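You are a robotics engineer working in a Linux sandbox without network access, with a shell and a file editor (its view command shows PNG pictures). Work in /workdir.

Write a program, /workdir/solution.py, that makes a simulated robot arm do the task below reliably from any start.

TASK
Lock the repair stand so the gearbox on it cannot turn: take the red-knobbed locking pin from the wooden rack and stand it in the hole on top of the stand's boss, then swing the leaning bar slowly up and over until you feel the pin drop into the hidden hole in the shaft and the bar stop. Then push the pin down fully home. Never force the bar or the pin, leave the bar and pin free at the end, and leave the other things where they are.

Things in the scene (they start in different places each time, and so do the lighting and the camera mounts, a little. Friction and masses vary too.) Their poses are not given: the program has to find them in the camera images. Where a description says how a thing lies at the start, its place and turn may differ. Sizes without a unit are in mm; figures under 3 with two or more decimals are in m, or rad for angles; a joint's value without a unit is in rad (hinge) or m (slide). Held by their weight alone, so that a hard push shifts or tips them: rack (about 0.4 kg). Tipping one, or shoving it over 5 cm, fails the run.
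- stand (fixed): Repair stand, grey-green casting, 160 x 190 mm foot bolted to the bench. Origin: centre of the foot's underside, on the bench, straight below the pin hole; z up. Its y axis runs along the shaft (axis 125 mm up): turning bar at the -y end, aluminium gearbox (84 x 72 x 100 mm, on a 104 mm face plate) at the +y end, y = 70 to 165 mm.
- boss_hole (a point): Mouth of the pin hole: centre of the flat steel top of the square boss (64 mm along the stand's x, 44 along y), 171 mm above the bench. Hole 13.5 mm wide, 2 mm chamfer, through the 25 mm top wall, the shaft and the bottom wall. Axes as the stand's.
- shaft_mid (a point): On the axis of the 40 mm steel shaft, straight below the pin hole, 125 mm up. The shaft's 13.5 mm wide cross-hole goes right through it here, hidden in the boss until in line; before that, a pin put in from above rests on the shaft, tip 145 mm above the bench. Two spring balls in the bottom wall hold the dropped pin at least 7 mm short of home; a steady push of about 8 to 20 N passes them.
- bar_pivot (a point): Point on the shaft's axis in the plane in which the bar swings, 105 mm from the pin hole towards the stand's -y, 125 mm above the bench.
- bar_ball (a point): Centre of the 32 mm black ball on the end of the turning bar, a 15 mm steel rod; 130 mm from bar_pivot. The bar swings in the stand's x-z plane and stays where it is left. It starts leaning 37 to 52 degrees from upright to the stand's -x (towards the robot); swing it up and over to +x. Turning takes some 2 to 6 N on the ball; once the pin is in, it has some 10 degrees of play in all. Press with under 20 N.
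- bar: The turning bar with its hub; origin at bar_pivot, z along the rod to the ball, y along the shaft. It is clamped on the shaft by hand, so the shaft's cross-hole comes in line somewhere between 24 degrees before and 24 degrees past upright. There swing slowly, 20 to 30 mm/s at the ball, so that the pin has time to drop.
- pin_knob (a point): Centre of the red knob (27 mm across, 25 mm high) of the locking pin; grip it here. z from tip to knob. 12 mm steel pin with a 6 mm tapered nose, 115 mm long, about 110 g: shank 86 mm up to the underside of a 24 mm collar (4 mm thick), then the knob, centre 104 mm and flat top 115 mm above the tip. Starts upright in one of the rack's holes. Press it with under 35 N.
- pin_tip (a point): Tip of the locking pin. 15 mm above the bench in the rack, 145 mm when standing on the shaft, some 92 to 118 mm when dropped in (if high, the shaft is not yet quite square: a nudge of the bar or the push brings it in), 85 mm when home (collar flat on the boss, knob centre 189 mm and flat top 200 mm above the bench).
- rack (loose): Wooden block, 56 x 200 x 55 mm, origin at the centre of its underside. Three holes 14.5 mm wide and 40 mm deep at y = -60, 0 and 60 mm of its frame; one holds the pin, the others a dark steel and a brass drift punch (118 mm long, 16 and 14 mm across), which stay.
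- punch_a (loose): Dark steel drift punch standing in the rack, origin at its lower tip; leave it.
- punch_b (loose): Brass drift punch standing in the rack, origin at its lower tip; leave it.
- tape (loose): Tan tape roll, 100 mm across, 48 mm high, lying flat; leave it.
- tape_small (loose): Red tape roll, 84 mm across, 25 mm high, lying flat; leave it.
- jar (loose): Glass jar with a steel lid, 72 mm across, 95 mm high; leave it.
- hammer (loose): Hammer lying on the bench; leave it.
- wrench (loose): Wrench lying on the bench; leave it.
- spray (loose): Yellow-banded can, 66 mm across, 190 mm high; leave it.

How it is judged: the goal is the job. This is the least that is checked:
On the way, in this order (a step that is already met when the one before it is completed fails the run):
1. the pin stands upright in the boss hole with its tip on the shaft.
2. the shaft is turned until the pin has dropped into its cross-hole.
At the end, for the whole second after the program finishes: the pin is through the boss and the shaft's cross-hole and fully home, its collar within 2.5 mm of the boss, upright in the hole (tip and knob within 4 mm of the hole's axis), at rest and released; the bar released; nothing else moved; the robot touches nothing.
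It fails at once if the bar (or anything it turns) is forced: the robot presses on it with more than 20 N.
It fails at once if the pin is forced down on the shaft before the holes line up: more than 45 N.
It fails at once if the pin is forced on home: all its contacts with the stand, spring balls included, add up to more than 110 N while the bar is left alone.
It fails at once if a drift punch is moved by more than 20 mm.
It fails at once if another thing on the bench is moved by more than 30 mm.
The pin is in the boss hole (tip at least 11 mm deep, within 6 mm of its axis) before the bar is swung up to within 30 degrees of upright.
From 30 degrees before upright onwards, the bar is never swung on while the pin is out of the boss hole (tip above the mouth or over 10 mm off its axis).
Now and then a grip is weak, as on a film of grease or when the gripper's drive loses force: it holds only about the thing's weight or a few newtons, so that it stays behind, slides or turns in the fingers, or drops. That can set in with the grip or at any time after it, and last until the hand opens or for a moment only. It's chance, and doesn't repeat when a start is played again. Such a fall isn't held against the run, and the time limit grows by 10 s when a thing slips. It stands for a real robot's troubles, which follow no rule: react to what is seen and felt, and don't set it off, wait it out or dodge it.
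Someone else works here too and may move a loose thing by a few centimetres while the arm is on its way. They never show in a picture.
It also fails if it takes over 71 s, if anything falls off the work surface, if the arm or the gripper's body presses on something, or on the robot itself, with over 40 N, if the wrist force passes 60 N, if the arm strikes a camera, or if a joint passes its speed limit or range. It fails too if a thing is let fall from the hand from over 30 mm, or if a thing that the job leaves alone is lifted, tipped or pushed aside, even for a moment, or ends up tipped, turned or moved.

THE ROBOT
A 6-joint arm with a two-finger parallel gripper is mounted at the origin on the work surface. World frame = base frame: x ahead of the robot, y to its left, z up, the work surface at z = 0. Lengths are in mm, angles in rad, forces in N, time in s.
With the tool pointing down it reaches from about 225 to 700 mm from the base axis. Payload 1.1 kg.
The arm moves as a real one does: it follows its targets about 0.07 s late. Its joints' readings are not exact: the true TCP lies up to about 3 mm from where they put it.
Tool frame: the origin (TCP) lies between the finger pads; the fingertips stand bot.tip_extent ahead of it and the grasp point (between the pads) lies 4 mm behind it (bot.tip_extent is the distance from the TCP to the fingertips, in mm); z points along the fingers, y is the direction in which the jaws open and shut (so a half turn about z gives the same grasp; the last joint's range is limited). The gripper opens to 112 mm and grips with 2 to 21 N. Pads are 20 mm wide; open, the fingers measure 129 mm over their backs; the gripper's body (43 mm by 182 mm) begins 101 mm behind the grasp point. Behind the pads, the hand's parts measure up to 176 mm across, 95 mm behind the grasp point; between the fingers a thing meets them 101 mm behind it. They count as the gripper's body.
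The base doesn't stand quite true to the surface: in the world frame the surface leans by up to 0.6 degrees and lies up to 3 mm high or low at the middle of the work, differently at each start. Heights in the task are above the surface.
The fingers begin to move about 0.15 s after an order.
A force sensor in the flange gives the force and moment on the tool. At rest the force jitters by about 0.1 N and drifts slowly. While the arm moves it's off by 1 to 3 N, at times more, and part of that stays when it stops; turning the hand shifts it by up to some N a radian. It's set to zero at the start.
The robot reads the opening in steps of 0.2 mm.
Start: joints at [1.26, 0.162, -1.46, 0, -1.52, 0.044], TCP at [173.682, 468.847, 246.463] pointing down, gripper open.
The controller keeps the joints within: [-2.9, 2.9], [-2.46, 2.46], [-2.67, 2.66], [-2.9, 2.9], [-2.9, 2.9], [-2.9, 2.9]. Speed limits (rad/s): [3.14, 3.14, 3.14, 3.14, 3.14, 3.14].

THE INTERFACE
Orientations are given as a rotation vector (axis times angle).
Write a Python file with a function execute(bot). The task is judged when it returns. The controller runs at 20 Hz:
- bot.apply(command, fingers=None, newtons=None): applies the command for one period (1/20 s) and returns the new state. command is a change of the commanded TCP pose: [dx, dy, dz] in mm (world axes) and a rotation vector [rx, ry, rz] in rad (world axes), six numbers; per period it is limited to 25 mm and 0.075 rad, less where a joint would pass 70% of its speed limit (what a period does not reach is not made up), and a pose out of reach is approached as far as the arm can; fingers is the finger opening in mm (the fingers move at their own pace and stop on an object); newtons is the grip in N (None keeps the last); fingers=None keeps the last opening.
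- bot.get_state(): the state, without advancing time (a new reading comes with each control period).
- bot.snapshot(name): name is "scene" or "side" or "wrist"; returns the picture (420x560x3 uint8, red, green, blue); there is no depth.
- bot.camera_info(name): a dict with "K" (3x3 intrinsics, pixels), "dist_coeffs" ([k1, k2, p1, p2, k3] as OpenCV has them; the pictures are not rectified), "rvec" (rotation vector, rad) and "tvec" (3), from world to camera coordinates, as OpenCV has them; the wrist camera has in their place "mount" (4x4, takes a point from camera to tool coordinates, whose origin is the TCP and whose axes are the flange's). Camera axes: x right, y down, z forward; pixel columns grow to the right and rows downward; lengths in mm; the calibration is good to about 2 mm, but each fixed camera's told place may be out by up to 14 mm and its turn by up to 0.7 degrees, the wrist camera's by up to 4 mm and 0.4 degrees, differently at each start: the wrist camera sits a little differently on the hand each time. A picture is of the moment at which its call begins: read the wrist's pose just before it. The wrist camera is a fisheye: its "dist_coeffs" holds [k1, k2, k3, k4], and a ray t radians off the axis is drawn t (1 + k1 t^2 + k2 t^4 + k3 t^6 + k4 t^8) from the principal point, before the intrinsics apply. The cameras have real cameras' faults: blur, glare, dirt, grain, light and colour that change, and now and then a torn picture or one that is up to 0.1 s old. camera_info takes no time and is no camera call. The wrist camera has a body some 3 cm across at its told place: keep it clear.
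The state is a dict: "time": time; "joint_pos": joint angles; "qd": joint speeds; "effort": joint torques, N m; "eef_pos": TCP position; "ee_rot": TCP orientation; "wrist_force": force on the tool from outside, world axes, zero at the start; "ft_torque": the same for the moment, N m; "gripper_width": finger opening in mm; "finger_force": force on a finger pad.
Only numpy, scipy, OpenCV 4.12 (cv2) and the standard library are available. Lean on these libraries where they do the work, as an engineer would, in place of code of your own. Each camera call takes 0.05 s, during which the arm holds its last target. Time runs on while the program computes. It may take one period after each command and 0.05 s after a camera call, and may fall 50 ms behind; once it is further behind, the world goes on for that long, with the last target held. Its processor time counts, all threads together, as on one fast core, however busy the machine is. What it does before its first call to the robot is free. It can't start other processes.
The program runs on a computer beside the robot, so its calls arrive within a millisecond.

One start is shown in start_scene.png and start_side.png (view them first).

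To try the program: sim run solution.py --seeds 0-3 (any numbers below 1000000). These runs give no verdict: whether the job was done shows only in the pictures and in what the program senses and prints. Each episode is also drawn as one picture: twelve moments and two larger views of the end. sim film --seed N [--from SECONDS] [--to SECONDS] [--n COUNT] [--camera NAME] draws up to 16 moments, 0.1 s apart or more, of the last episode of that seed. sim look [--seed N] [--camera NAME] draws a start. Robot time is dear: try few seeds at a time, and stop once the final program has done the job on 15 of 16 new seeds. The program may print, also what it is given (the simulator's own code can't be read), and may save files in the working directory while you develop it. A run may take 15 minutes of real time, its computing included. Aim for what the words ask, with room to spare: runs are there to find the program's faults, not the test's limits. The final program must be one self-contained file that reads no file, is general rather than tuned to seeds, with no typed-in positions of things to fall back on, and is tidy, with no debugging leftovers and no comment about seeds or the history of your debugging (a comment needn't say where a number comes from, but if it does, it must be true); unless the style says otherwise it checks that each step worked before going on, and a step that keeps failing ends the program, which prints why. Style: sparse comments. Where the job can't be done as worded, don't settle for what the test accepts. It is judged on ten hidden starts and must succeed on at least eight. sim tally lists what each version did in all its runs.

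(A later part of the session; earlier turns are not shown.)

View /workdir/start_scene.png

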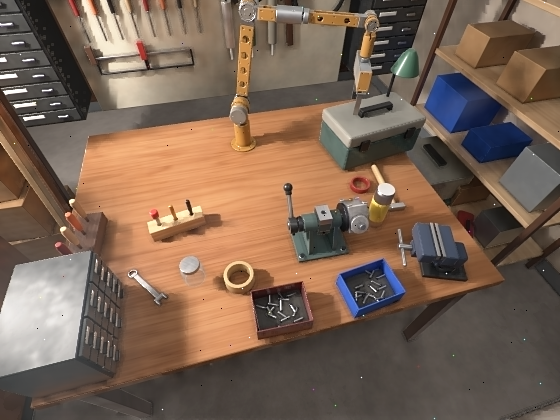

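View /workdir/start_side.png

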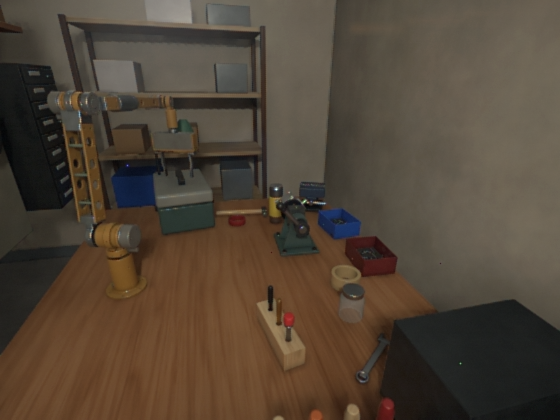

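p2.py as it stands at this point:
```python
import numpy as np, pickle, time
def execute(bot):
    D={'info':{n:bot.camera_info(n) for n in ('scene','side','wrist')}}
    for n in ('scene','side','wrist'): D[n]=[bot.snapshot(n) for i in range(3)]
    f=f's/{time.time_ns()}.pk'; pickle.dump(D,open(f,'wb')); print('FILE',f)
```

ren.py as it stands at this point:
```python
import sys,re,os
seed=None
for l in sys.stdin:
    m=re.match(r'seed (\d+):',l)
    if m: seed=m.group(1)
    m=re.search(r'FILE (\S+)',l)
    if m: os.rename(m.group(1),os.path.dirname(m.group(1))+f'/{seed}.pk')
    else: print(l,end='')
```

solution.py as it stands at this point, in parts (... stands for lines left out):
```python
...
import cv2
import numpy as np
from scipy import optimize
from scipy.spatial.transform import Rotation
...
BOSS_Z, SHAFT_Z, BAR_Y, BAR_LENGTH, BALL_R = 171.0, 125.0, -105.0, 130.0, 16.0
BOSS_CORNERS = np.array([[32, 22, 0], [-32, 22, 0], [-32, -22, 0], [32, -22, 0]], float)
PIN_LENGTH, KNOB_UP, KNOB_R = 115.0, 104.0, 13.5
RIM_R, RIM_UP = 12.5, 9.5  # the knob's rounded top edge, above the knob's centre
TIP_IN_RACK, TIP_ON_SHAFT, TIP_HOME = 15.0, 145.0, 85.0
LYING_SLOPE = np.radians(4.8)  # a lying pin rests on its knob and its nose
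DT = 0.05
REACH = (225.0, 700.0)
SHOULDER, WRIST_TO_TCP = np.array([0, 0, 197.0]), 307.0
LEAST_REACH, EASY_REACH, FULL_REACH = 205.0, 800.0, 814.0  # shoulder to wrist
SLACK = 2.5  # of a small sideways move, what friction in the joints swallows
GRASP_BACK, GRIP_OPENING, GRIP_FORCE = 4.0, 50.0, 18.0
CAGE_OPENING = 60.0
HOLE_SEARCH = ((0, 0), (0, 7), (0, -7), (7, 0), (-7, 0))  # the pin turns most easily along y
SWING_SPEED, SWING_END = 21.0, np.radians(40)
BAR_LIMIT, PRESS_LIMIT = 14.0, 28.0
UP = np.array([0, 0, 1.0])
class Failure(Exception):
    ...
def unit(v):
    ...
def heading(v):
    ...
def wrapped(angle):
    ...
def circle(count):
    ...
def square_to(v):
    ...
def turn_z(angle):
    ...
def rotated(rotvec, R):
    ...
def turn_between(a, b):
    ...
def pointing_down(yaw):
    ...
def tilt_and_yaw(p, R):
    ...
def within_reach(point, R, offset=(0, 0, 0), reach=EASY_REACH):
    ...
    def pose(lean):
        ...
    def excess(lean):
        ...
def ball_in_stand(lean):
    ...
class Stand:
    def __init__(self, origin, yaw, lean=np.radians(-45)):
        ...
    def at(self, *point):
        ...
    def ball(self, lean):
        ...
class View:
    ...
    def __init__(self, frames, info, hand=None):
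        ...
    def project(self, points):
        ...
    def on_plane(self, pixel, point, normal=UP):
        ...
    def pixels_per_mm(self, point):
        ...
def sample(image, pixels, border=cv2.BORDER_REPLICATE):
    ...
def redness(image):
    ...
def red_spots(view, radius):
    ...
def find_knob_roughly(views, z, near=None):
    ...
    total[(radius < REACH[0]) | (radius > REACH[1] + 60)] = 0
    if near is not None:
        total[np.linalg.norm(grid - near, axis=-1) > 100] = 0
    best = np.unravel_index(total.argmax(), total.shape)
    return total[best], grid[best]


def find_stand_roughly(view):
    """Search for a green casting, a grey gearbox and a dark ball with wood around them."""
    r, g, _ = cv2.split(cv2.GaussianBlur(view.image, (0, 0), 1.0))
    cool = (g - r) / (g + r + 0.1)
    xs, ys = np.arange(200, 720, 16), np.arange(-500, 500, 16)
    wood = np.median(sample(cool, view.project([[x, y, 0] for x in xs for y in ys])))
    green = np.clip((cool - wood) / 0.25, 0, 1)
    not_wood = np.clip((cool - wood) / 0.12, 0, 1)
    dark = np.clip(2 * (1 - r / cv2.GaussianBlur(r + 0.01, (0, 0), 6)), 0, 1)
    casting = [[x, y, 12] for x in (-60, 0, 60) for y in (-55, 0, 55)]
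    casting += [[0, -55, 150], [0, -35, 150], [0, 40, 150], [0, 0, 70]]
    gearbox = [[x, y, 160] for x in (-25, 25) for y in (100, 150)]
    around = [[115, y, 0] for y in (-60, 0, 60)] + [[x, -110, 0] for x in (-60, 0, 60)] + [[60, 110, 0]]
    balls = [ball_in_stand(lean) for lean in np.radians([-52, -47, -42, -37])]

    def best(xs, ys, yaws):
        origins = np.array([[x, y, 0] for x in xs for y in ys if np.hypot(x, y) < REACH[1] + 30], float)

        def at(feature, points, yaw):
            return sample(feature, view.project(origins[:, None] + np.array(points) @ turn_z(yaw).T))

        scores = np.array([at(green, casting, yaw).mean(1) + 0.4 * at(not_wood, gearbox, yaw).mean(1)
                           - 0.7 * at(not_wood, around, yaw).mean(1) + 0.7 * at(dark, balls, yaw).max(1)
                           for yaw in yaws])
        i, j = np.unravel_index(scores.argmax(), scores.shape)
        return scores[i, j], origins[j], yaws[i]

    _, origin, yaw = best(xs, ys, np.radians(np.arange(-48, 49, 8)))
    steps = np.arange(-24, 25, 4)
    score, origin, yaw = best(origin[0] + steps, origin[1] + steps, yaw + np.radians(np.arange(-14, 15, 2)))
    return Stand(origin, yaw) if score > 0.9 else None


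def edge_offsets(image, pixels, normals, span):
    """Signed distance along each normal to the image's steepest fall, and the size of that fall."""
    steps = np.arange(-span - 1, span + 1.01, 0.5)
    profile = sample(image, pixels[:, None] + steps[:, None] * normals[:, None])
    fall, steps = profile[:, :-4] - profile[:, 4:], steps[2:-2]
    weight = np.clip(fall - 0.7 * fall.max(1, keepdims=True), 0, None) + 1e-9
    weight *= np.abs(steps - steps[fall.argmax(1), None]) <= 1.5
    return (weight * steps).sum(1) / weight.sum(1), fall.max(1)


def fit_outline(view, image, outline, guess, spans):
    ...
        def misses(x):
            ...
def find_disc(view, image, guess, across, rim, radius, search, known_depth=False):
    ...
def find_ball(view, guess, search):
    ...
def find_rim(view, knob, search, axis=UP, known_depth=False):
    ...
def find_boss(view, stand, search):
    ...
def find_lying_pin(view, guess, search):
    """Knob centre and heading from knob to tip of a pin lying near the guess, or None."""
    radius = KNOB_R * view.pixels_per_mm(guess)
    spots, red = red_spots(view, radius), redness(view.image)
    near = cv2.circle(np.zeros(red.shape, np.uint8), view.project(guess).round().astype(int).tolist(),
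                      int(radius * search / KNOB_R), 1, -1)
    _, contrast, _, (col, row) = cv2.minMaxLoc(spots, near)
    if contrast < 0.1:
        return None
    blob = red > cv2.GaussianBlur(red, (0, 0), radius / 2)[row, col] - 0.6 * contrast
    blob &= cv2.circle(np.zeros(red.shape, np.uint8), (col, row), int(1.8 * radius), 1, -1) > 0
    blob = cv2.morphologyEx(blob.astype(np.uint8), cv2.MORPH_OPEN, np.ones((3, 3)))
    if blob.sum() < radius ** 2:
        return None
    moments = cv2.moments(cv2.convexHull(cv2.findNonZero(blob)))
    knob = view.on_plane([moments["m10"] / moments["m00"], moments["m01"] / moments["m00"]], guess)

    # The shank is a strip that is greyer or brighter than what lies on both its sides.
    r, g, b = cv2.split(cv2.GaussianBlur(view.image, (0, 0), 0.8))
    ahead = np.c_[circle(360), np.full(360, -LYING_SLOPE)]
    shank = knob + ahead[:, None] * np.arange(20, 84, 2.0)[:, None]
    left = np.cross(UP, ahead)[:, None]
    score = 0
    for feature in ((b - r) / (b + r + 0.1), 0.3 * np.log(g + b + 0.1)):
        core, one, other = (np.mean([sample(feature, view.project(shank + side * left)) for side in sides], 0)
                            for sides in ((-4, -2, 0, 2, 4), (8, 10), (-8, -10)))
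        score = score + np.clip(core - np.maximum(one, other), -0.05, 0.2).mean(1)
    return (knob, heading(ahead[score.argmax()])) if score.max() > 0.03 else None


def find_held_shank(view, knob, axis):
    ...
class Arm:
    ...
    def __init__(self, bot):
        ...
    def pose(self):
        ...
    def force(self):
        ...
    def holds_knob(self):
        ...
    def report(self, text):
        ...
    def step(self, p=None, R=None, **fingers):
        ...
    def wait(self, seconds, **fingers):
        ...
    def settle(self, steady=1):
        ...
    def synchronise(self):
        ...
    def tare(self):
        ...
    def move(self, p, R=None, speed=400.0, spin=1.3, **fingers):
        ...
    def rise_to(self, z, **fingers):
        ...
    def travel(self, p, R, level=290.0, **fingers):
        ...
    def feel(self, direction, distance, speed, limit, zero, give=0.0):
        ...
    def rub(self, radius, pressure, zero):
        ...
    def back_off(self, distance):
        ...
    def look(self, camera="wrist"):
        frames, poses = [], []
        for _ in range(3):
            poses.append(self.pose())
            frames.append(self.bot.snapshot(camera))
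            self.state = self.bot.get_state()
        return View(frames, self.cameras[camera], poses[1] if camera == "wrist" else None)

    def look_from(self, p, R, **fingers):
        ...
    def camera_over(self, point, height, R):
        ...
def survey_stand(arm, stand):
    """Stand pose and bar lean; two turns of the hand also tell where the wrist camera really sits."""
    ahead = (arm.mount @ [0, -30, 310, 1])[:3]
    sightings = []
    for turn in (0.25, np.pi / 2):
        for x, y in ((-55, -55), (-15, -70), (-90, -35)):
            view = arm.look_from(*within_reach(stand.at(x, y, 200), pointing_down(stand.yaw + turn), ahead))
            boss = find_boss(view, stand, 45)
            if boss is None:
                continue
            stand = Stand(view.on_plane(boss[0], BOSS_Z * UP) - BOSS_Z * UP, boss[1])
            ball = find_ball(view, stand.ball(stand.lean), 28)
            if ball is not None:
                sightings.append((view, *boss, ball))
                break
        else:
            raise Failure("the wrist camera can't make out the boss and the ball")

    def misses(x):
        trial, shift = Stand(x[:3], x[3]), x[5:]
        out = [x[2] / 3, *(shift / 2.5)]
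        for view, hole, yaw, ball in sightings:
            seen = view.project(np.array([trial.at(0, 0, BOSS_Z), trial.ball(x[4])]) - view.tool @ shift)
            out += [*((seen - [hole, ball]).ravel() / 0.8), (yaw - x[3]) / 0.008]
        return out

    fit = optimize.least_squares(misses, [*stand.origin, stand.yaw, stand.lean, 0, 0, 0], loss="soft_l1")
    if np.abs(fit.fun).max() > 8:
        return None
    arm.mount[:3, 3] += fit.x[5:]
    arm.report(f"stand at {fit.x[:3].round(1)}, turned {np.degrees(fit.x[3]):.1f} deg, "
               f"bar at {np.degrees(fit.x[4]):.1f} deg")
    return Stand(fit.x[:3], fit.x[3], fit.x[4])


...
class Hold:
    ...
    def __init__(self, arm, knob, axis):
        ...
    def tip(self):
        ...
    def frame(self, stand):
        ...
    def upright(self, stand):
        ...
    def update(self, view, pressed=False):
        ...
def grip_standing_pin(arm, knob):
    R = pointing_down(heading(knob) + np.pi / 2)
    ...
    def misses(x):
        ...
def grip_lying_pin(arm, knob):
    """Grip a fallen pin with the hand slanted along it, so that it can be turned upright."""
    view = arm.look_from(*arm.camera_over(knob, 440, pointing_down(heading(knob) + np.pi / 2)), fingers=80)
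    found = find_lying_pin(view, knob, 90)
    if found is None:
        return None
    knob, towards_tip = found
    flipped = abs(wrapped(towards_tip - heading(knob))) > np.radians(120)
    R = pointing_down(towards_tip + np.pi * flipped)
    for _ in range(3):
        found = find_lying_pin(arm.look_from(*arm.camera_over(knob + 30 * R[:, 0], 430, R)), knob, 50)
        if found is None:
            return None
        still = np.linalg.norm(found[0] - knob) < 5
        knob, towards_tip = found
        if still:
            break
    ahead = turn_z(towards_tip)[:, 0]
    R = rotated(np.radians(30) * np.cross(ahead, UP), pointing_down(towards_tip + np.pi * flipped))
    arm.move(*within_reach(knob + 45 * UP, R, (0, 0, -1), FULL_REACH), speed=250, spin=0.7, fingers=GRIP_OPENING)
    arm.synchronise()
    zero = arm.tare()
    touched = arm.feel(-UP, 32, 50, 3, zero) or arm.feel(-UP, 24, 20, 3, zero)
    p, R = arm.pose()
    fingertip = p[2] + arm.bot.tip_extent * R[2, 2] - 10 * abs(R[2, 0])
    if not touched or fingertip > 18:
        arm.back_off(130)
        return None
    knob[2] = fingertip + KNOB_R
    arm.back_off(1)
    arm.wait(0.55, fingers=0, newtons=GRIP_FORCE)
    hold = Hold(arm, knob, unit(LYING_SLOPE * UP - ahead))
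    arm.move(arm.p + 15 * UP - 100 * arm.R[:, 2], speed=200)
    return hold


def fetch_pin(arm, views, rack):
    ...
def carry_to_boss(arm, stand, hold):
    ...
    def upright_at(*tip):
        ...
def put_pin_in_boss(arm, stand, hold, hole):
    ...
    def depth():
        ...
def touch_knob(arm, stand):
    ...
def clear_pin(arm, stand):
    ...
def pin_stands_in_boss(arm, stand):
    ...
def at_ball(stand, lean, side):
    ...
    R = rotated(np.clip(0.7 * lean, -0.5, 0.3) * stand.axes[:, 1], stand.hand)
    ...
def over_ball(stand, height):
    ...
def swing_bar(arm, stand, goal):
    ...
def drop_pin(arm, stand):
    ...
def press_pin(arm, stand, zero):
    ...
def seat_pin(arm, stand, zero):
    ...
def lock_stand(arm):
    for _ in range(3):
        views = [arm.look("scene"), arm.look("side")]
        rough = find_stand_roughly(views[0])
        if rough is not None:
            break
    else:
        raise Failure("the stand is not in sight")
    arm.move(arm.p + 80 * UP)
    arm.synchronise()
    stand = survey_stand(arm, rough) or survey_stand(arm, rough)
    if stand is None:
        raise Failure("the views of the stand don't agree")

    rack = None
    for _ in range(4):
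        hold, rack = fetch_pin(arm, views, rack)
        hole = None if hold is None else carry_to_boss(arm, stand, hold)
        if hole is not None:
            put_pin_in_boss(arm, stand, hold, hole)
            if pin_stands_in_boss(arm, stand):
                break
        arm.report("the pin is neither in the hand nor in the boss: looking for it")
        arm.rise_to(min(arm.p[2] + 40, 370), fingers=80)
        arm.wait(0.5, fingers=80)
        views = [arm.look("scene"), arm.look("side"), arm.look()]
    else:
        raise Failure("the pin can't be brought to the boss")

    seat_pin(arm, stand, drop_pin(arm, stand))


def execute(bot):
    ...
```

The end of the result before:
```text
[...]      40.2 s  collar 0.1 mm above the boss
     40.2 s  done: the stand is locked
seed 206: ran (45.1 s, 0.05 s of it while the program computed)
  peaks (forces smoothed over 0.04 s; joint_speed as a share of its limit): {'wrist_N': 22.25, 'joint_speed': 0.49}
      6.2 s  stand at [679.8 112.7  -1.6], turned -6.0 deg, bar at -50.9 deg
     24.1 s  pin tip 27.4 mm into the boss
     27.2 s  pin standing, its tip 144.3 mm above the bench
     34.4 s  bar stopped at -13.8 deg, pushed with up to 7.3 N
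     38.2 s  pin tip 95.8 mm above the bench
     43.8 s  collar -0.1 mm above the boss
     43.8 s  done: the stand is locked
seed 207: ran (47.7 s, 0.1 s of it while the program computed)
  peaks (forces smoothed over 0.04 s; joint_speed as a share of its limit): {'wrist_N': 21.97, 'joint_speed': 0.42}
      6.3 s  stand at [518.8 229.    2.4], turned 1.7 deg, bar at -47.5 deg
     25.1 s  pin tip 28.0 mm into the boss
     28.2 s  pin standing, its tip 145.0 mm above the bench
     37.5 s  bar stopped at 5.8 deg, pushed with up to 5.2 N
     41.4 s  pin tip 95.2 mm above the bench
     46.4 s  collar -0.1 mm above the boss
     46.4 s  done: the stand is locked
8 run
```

```bash
cd /workdir; sim look --seed 203; sim look --seed 203 --camera side; ls pics | grep look_203; sim run p2.py --seeds 203 | python3 ren.py >/dev/null; python3 - <<'E'
import pickle,cv2,numpy as np
D=pickle.load(open('s/203.pk','rb'))
cv2.imwrite('m0.png',cv2.resize(np.hstack([D['scene'][0],D['side'][0]])[...,::-1],None,fx=1.6,fy=1.6))
E
```

View /workdir/m0.png

```text
picture: /workdir/pics/look_7.png
picture: /workdir/pics/look_8.png
```

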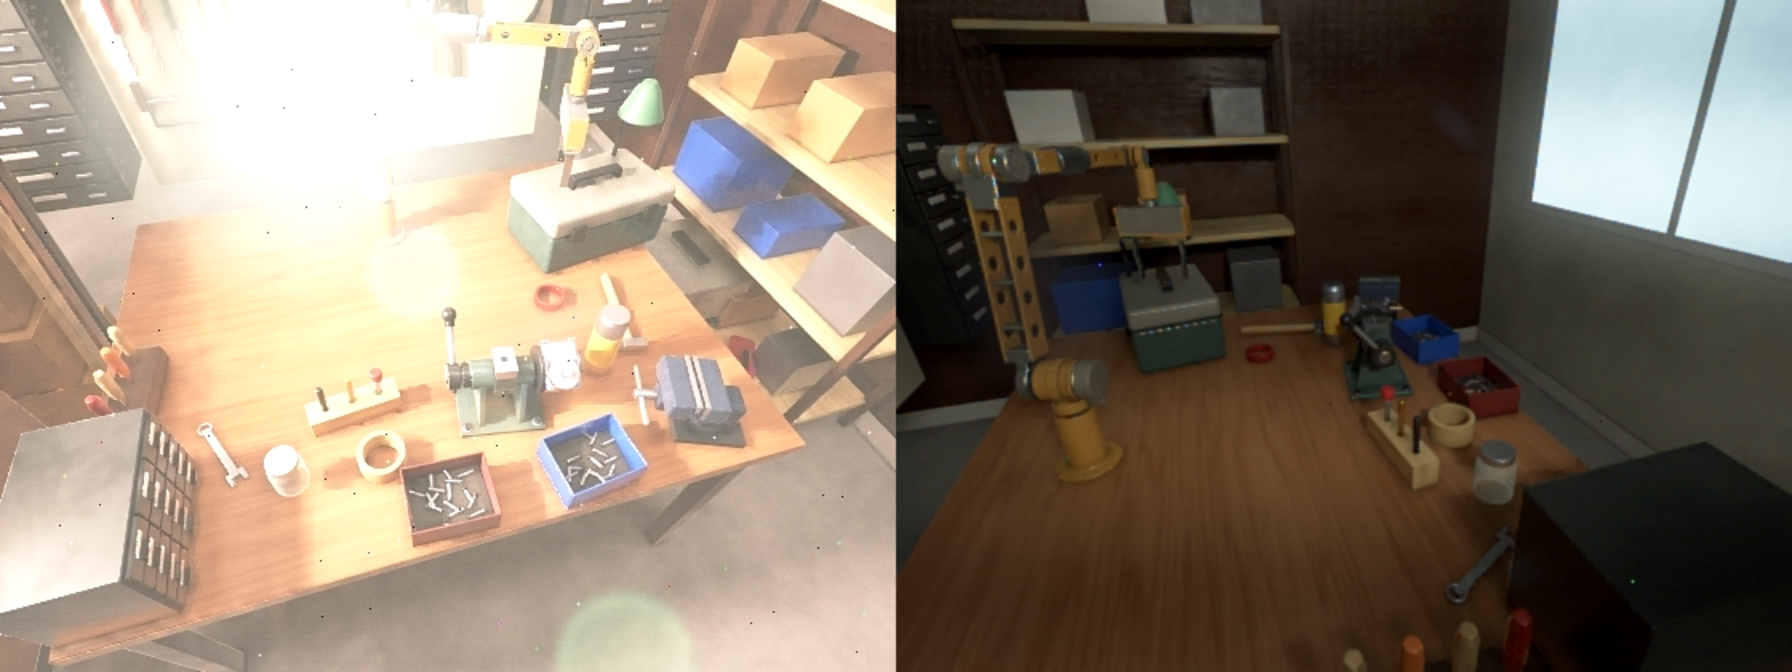

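```bash
cd /workdir; sim run p2.py --seeds 300-339 | python3 ren.py | tail -1; python3 - <<'E'
s=open('solution.py').read()
def rep(a,b,n=1):
    global s
    assert s.count(a)==n,(s.count(a),a)
    s=s.replace(a,b)
def between(a,b,new):
    global s
    i=s.index(a);j=s.index(b,i);s=s[:i]+new+s[j:]
between("def find_stand_roughly","def edge_offsets",'''def find_stand_roughly(views):
    """Search for a green casting, a grey gearbox and a dark ball with wood around them."""
    xs, ys = np.arange(200, 720, 16), np.arange(-500, 500, 16)
    bench = np.array([[x, y, 0] for x in xs for y in ys], float)
    casting = [[x, y, 12] for x in (-60, 0, 60) for y in (-55, 0, 55)]
    casting += [[0, -55, 150], [0, -35, 150], [0, 40, 150], [0, 0, 70]]
    gearbox = [[x, y, 160] for x in (-25, 25) for y in (100, 150)]
    around = [[115, y, 0] for y in (-60, 0, 60)] + [[x, -110, 0] for x in (-60, 0, 60)] + [[60, 110, 0]]
    balls = [ball_in_stand(lean) for lean in np.radians([-52, -47, -42, -37])]

    def features(view):
        r, g, _ = cv2.split(cv2.GaussianBlur(view.image, (0, 0), 1.0))
        cool = (g - r) / (g + r + 0.1)
        wood, coolest = np.percentile(sample(cool, view.project(bench)), (35, 97))
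        green = (cool - wood) / max(coolest - wood, 0.03)
        dark = 2 * (1 - r / cv2.GaussianBlur(r + 0.01, (0, 0), 6))
        return view, np.clip(green, 0, 1), np.clip(2 * green, 0, 1), np.clip(dark, 0, 1)

    def score(origins, yaw, view, green, not_wood, dark):
        def at(feature, points):
            pixels = view.project(origins[:, None] + np.array(points) @ turn_z(yaw).T)
            return sample(feature, pixels, cv2.BORDER_CONSTANT)

        return (at(green, casting).mean(1) + 0.4 * at(not_wood, gearbox).mean(1)
                - 0.7 * at(not_wood, around).mean(1) + 0.7 * at(dark, balls).max(1))

    def best(xs, ys, yaws):
        origins = np.array([[x, y, 0] for x in xs for y in ys if np.hypot(x, y) < REACH[1] + 30], float)
        scores = np.array([sum(score(origins, yaw, *seen) for seen in sights) for yaw in yaws])
        i, j = np.unravel_index(scores.argmax(), scores.shape)
        return origins[j], yaws[i]

    sights = [features(view) for view in views]
    origin, yaw = best(xs, ys, np.radians(np.arange(-48, 49, 8)))
    steps = np.arange(-24, 25, 4)
    return Stand(*best(origin[0] + steps, origin[1] + steps, yaw + np.radians(np.arange(-14, 15, 2))))


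''')
between("    for _ in range(3):\n        views = [arm","    rack = None",'''    views = [arm.look("scene"), arm.look("side")]
    rough = find_stand_roughly(views)
    arm.move(arm.p + 80 * UP)
    arm.synchronise()
    stand = survey_stand(arm, rough)
    if stand is None:
        arm.report("the stand isn't clear to the wrist camera: looking again")
        views = [arm.look("scene"), arm.look("side")]
        stand = survey_stand(arm, find_stand_roughly([*views, arm.look()]))
    if stand is None:
        raise Failure("the stand's boss and ball can't be made out")

''')
rep('''            raise Failure("the wrist camera can't make out the boss and the ball")
''','''            return None
''')
rep('"""Stand pose and bar lean; two turns','"""Stand pose and bar lean, or None; two turns')
rep('''f"stand at {fit.x[:3].round(1)}, turned''','''f"stand at x = {fit.x[0]:.0f}, y = {fit.x[1]:.0f}, turned''')
open('solution.py','w').write(s)
E
cat > t4.py <<'E'
from solution import *
import pickle,glob,os,time
np.set_printoptions(precision=0,suppress=True)
T=[]
for j in sorted(int(os.path.basename(f)[:-3]) for f in glob.glob('s/*.pk')):
    D=pickle.load(open(f's/{j}.pk','rb')); V=[View(D[n],D['info'][n]) for n in ('scene','side')]
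    t=time.process_time();a=find_stand_roughly(V);t=time.process_time()-t;b=find_stand_roughly(V[:1]);c=find_stand_roughly(V[1:])
    sc,k=find_knob_roughly(V,119.)
    print(j,a.origin[:2],round(np.degrees(a.yaw)),'| scene',(b.origin-a.origin)[:2],round(np.degrees(b.yaw-a.yaw)),'| side',(c.origin-a.origin)[:2],round(np.degrees(c.yaw-a.yaw)),'| knob',k[:2],round(float(sc),2),round(t,2))
    im=D['scene'][0][...,::-1].copy()
    for p in V[0].project(np.array([a.at(0,0,171),a.ball(-.78),k])): cv2.circle(im,p.round().astype(int).tolist(),5,(0,255,0),1)
    if j>=200: T.append(im[150:300,110:400])
T+= [T[0]*0]*(-len(T)%6)
cv2.imwrite('m0.png',np.vstack([np.hstack(T[i:i+6]) for i in range(0,len(T),6)]))
E
python3 t4.py
```

View /workdir/m0.png

```text
40 run
0 [632.  52.] -20 | scene [-8.  4.] 0 | side [-436.  384.] -14 | knob [ 464. -312.] 1.06 0.07
1 [688. 172.] 20 | scene [0. 4.] 2 | side [-20. -28.] -22 | knob [ 516. -412.] 0.99 0.14
2 [616. 180.] -14 | scene [-4.  4.] 0 | side [ 8. -8.] 0 | knob [ 524. -288.] 1.2 0.14
3 [616. 128.] 4 | scene [4. 0.] 0 | side [-420.  276.] -52 | knob [ 544. -452.] 1.08 0.14
4 [596.  40.] -16 | scene [-12.   4.] 2 | side [0. 0.] 0 | knob [ 496. -336.] 1.2 0.14
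5 [560.  36.] -2 | scene [ 4. -4.] -8 | side [ 0. 16.] 2 | knob [ 376. -236.] 1.09 0.14
6 [692.   4.] -6 | scene [4. 0.] -2 | side [16. -8.] -10 | knob [ 632. -276.] 1.09 0.14
7 [604. 268.] -14 | scene [4. 4.] 4 | side [  8. -28.] 12 | knob [ 352. -368.] 1.17 0.13
8 [608. 232.] 10 | scene [4. 0.] 2 | side [-24. -16.] -4 | knob [ 400. -260.] 1.13 0.14
9 [516. 204.] 12 | scene [12.  0.] 6 | side [-4. -8.] 0 | knob [ 492. -212.] 1.21 0.14
10 [624. 120.] -10 | scene [ 8. -4.] -4 | side [ 0. 20.] -8 | knob [ 544. -160.] 1.21 0.14
11 [560. 208.] -22 | scene [-4.  0.] 0 | side [12.  8.] -2 | knob [ 336. -400.] 1.1 0.14
12 [544. 108.] -4 | scene [12. -8.] -6 | side [-16.   4.] -4 | knob [ 412. -236.] 0.99 0.14
13 [620. 228.] -6 | scene [ 8. -4.] -2 | side [0. 0.] 0 | knob [ 400. -224.] 1.23 0.15
14 [548.  28.] 6 | scene [12.  8.] 12 | side [ -8. -16.] 2 | knob [ 584. -268.] 1.2 0.14
15 [584.  48.] -14 | scene [4. 0.] -2 | side [-4. -8.] 2 | knob [ 460. -256.] 1.09 0.14
203 [692. 128.] -10 | scene [ 4. -4.] -2 | side [-20.  -4.] -6 | knob [ 616. -128.] 1.12 0.14
300 [604. 236.] -6 | scene [4. 0.] 0 | side [4. 4.] -8 | knob [ 404. -432.] 1.11 0.14
301 [196. 448.] -30 | scene [ 312. -404.] 44 | side [ 0. -4.] -2 | knob [ 516. -184.] 0.97 0.14
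302 [596. 116.] 4 | scene [4. 0.] 0 | side [-12. -32.] -2 | knob [ 540. -380.] 1.22 0.14
303 [640.  68.] -6 | scene [ 8. -8.] -2 | side [ 0. 16.] 0 | knob [ 588. -184.] 1.19 0.14
304 [528. 132.] 6 | scene [ 4. -4.] -4 | side [-312.  292.] -38 | knob [ 452. -328.] 1.23 0.14
305 [696. 116.] 0 | scene [0. 0.] 0 | side [-20. -40.] 0 | knob [ 572. -396.] 1.03 0.14
306 [632. 152.] 16 | scene [4. 0.] 2 | side [ 4. -4.] -16 | knob [ 508. -472.] 1.07 0.14
307 [596. 216.] 8 | scene [-12.   0.] 12 | side [-396.  212.] -42 | knob [ 524. -204.] 1.16 0.14
308 [652. 104.] -2 | scene [ 4. -4.] 4 | side [-20. -36.] 0 | knob [ 440. -364.] 1.07 0.14
309 [584. 164.] 6 | scene [4. 0.] 2 | side [-4.  4.] -2 | knob [ 420. -372.] 1.16 0.15
310 [616. 268.] 8 | scene [-8.  0.] 2 | side [-408.  144.] -42 | knob [ 460. -292.] 1.17 0.14
311 [576. 156.] 8 | scene [12.  4.] 6 | side [ -8. -20.] -2 | knob [ 472. -308.] 1.24 0.14
312 [684. 168.] -30 | scene [-28.  32.] 14 | side [-4.  0.] 16 | knob [ 484. -120.] 0.97 0.14
313 [604. 228.] 0 | scene [-4.  0.] -2 | side [-32. -24.] 2 | knob [ 404. -236.] 1.15 0.14
314 [588. 212.] 4 | scene [8. 8.] -2 | side [  0. -32.] -4 | knob [ 508. -376.] 1.0 0.15
315 [572. 192.] 2 | scene [-4.  0.] 8 | side [-4. 12.] 0 | knob [ 564. -220.] 1.16 0.14
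316 [648.  76.] -2 | scene [0. 0.] 2 | side [4. 8.] -2 | knob [ 556. -236.] 1.21 0.15
317 [196. 408.] -24 | scene [ 484. -348.] 32 | side [-4.  4.] 2 | knob [ 420. -284.] 1.17 0.15
318 [640.  92.] -10 | scene [ 8. -4.] -4 | side [-12. -12.] -6 | knob [ 436. -280.] 1.18 0.15
319 [660. 172.] -8 | scene [0. 4.] 2 | side [12. -8.] 6 | knob [ 576. -296.] 1.17 0.14
320 [644. 212.] 12 | scene [-8.  0.] -2 | side [ 20. -24.] -20 | knob [ 392. -360.] 1.04 0.15
321 [632.  68.] 2 | scene [-4. 16.] 4 | side [-16. -28.] 0 | knob [ 452. -360.] 1.13 0.14
322 [592. 184.] -10 | scene [0. 0.] 0 | side [0. 8.] 14 | knob [ 364. -280.] 1.07 0.15
323 [664.  72.] -2 | scene [-8.  8.] 14 | side [ -8. -16.] 4 | knob [ 564. -412.] 1.05 0.14
324 [516.  72.] -10 | scene [-4.  4.] 6 | side [  4. -24.] 12 | knob [ 440. -308.] 1.26 0.15
325 [556. 156.] 6 | scene [4. 0.] 2 | side [-20. -16.] 4 | knob [ 496. -340.] 1.19 0.15
326 [560.  16.] 18 | scene [12.  0.] -6 | side [-12.   0.] -8 | knob [ 420. -176.] 0.95 0.14
327 [584. 200.] -12 | scene [4. 0.] 0 | side [-20. -32.] 2 | knob [ 624. -156.] 1.12 0.14
328 [548. 124.] 2 | scene [-4.  4.] 4 | side [ 0. -8.] -2 | knob [ 508. -208.] 1.14 0.14
329 [524.   8.] 8 | scene [-8. 12.] 12 | side [ -8. -24.] 2 | knob [ 448. -316.] 1.08 0.15
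330 [196. 428.] -32 | scene [ 464. -300.] 26 | side [12. -8.] -8 | knob [ 400. -392.] 1.14 0.14
331 [556. 132.] -2 | scene [4. 0.] -4 | side [-24. -28.] -10 | knob [ 620. -252.] 1.12 0.15
332 [620. 268.] 10 | scene [-8.  0.] 0 | side [-16. -80.] -4 | knob [ 632. -232.] 1.04 0.15
333 [644. 264.] 10 | scene [0. 8.] 2 | side [ -8. -20.] -72 | knob [ 472. -396.] 1.13 0.15
334 [656. 208.] -2 | scene [4. 0.] -4 | side [-8. -8.] 2 | knob [ 572. -172.] 1.15 0.14
335 [648.   8.] -4 | scene [4. 0.] 0 | side [ -4. -24.] -4 | knob [ 344. -332.] 1.16 0.14
336 [608. -20.] -14 | scene [ 0. -4.] -2 | side [-416.  428.] -4 | knob [ 496. -340.] 1.03 0.14
337 [652. 152.] 4 | scene [0. 8.] 12 | side [-16. -40.] 0 | knob [ 480. -352.] 1.14 0.15
338 [592. 268.] 2 | scene [ 4. -4.] 4 | side [-4.  4.] 2 | knob [ 592. -288.] 1.11 0.14
339 [504. 112.] 8 | scene [-12.   8.] 6 | side [  4. -12.] 4 | knob [ 392. -336.] 1.09 0.15
```

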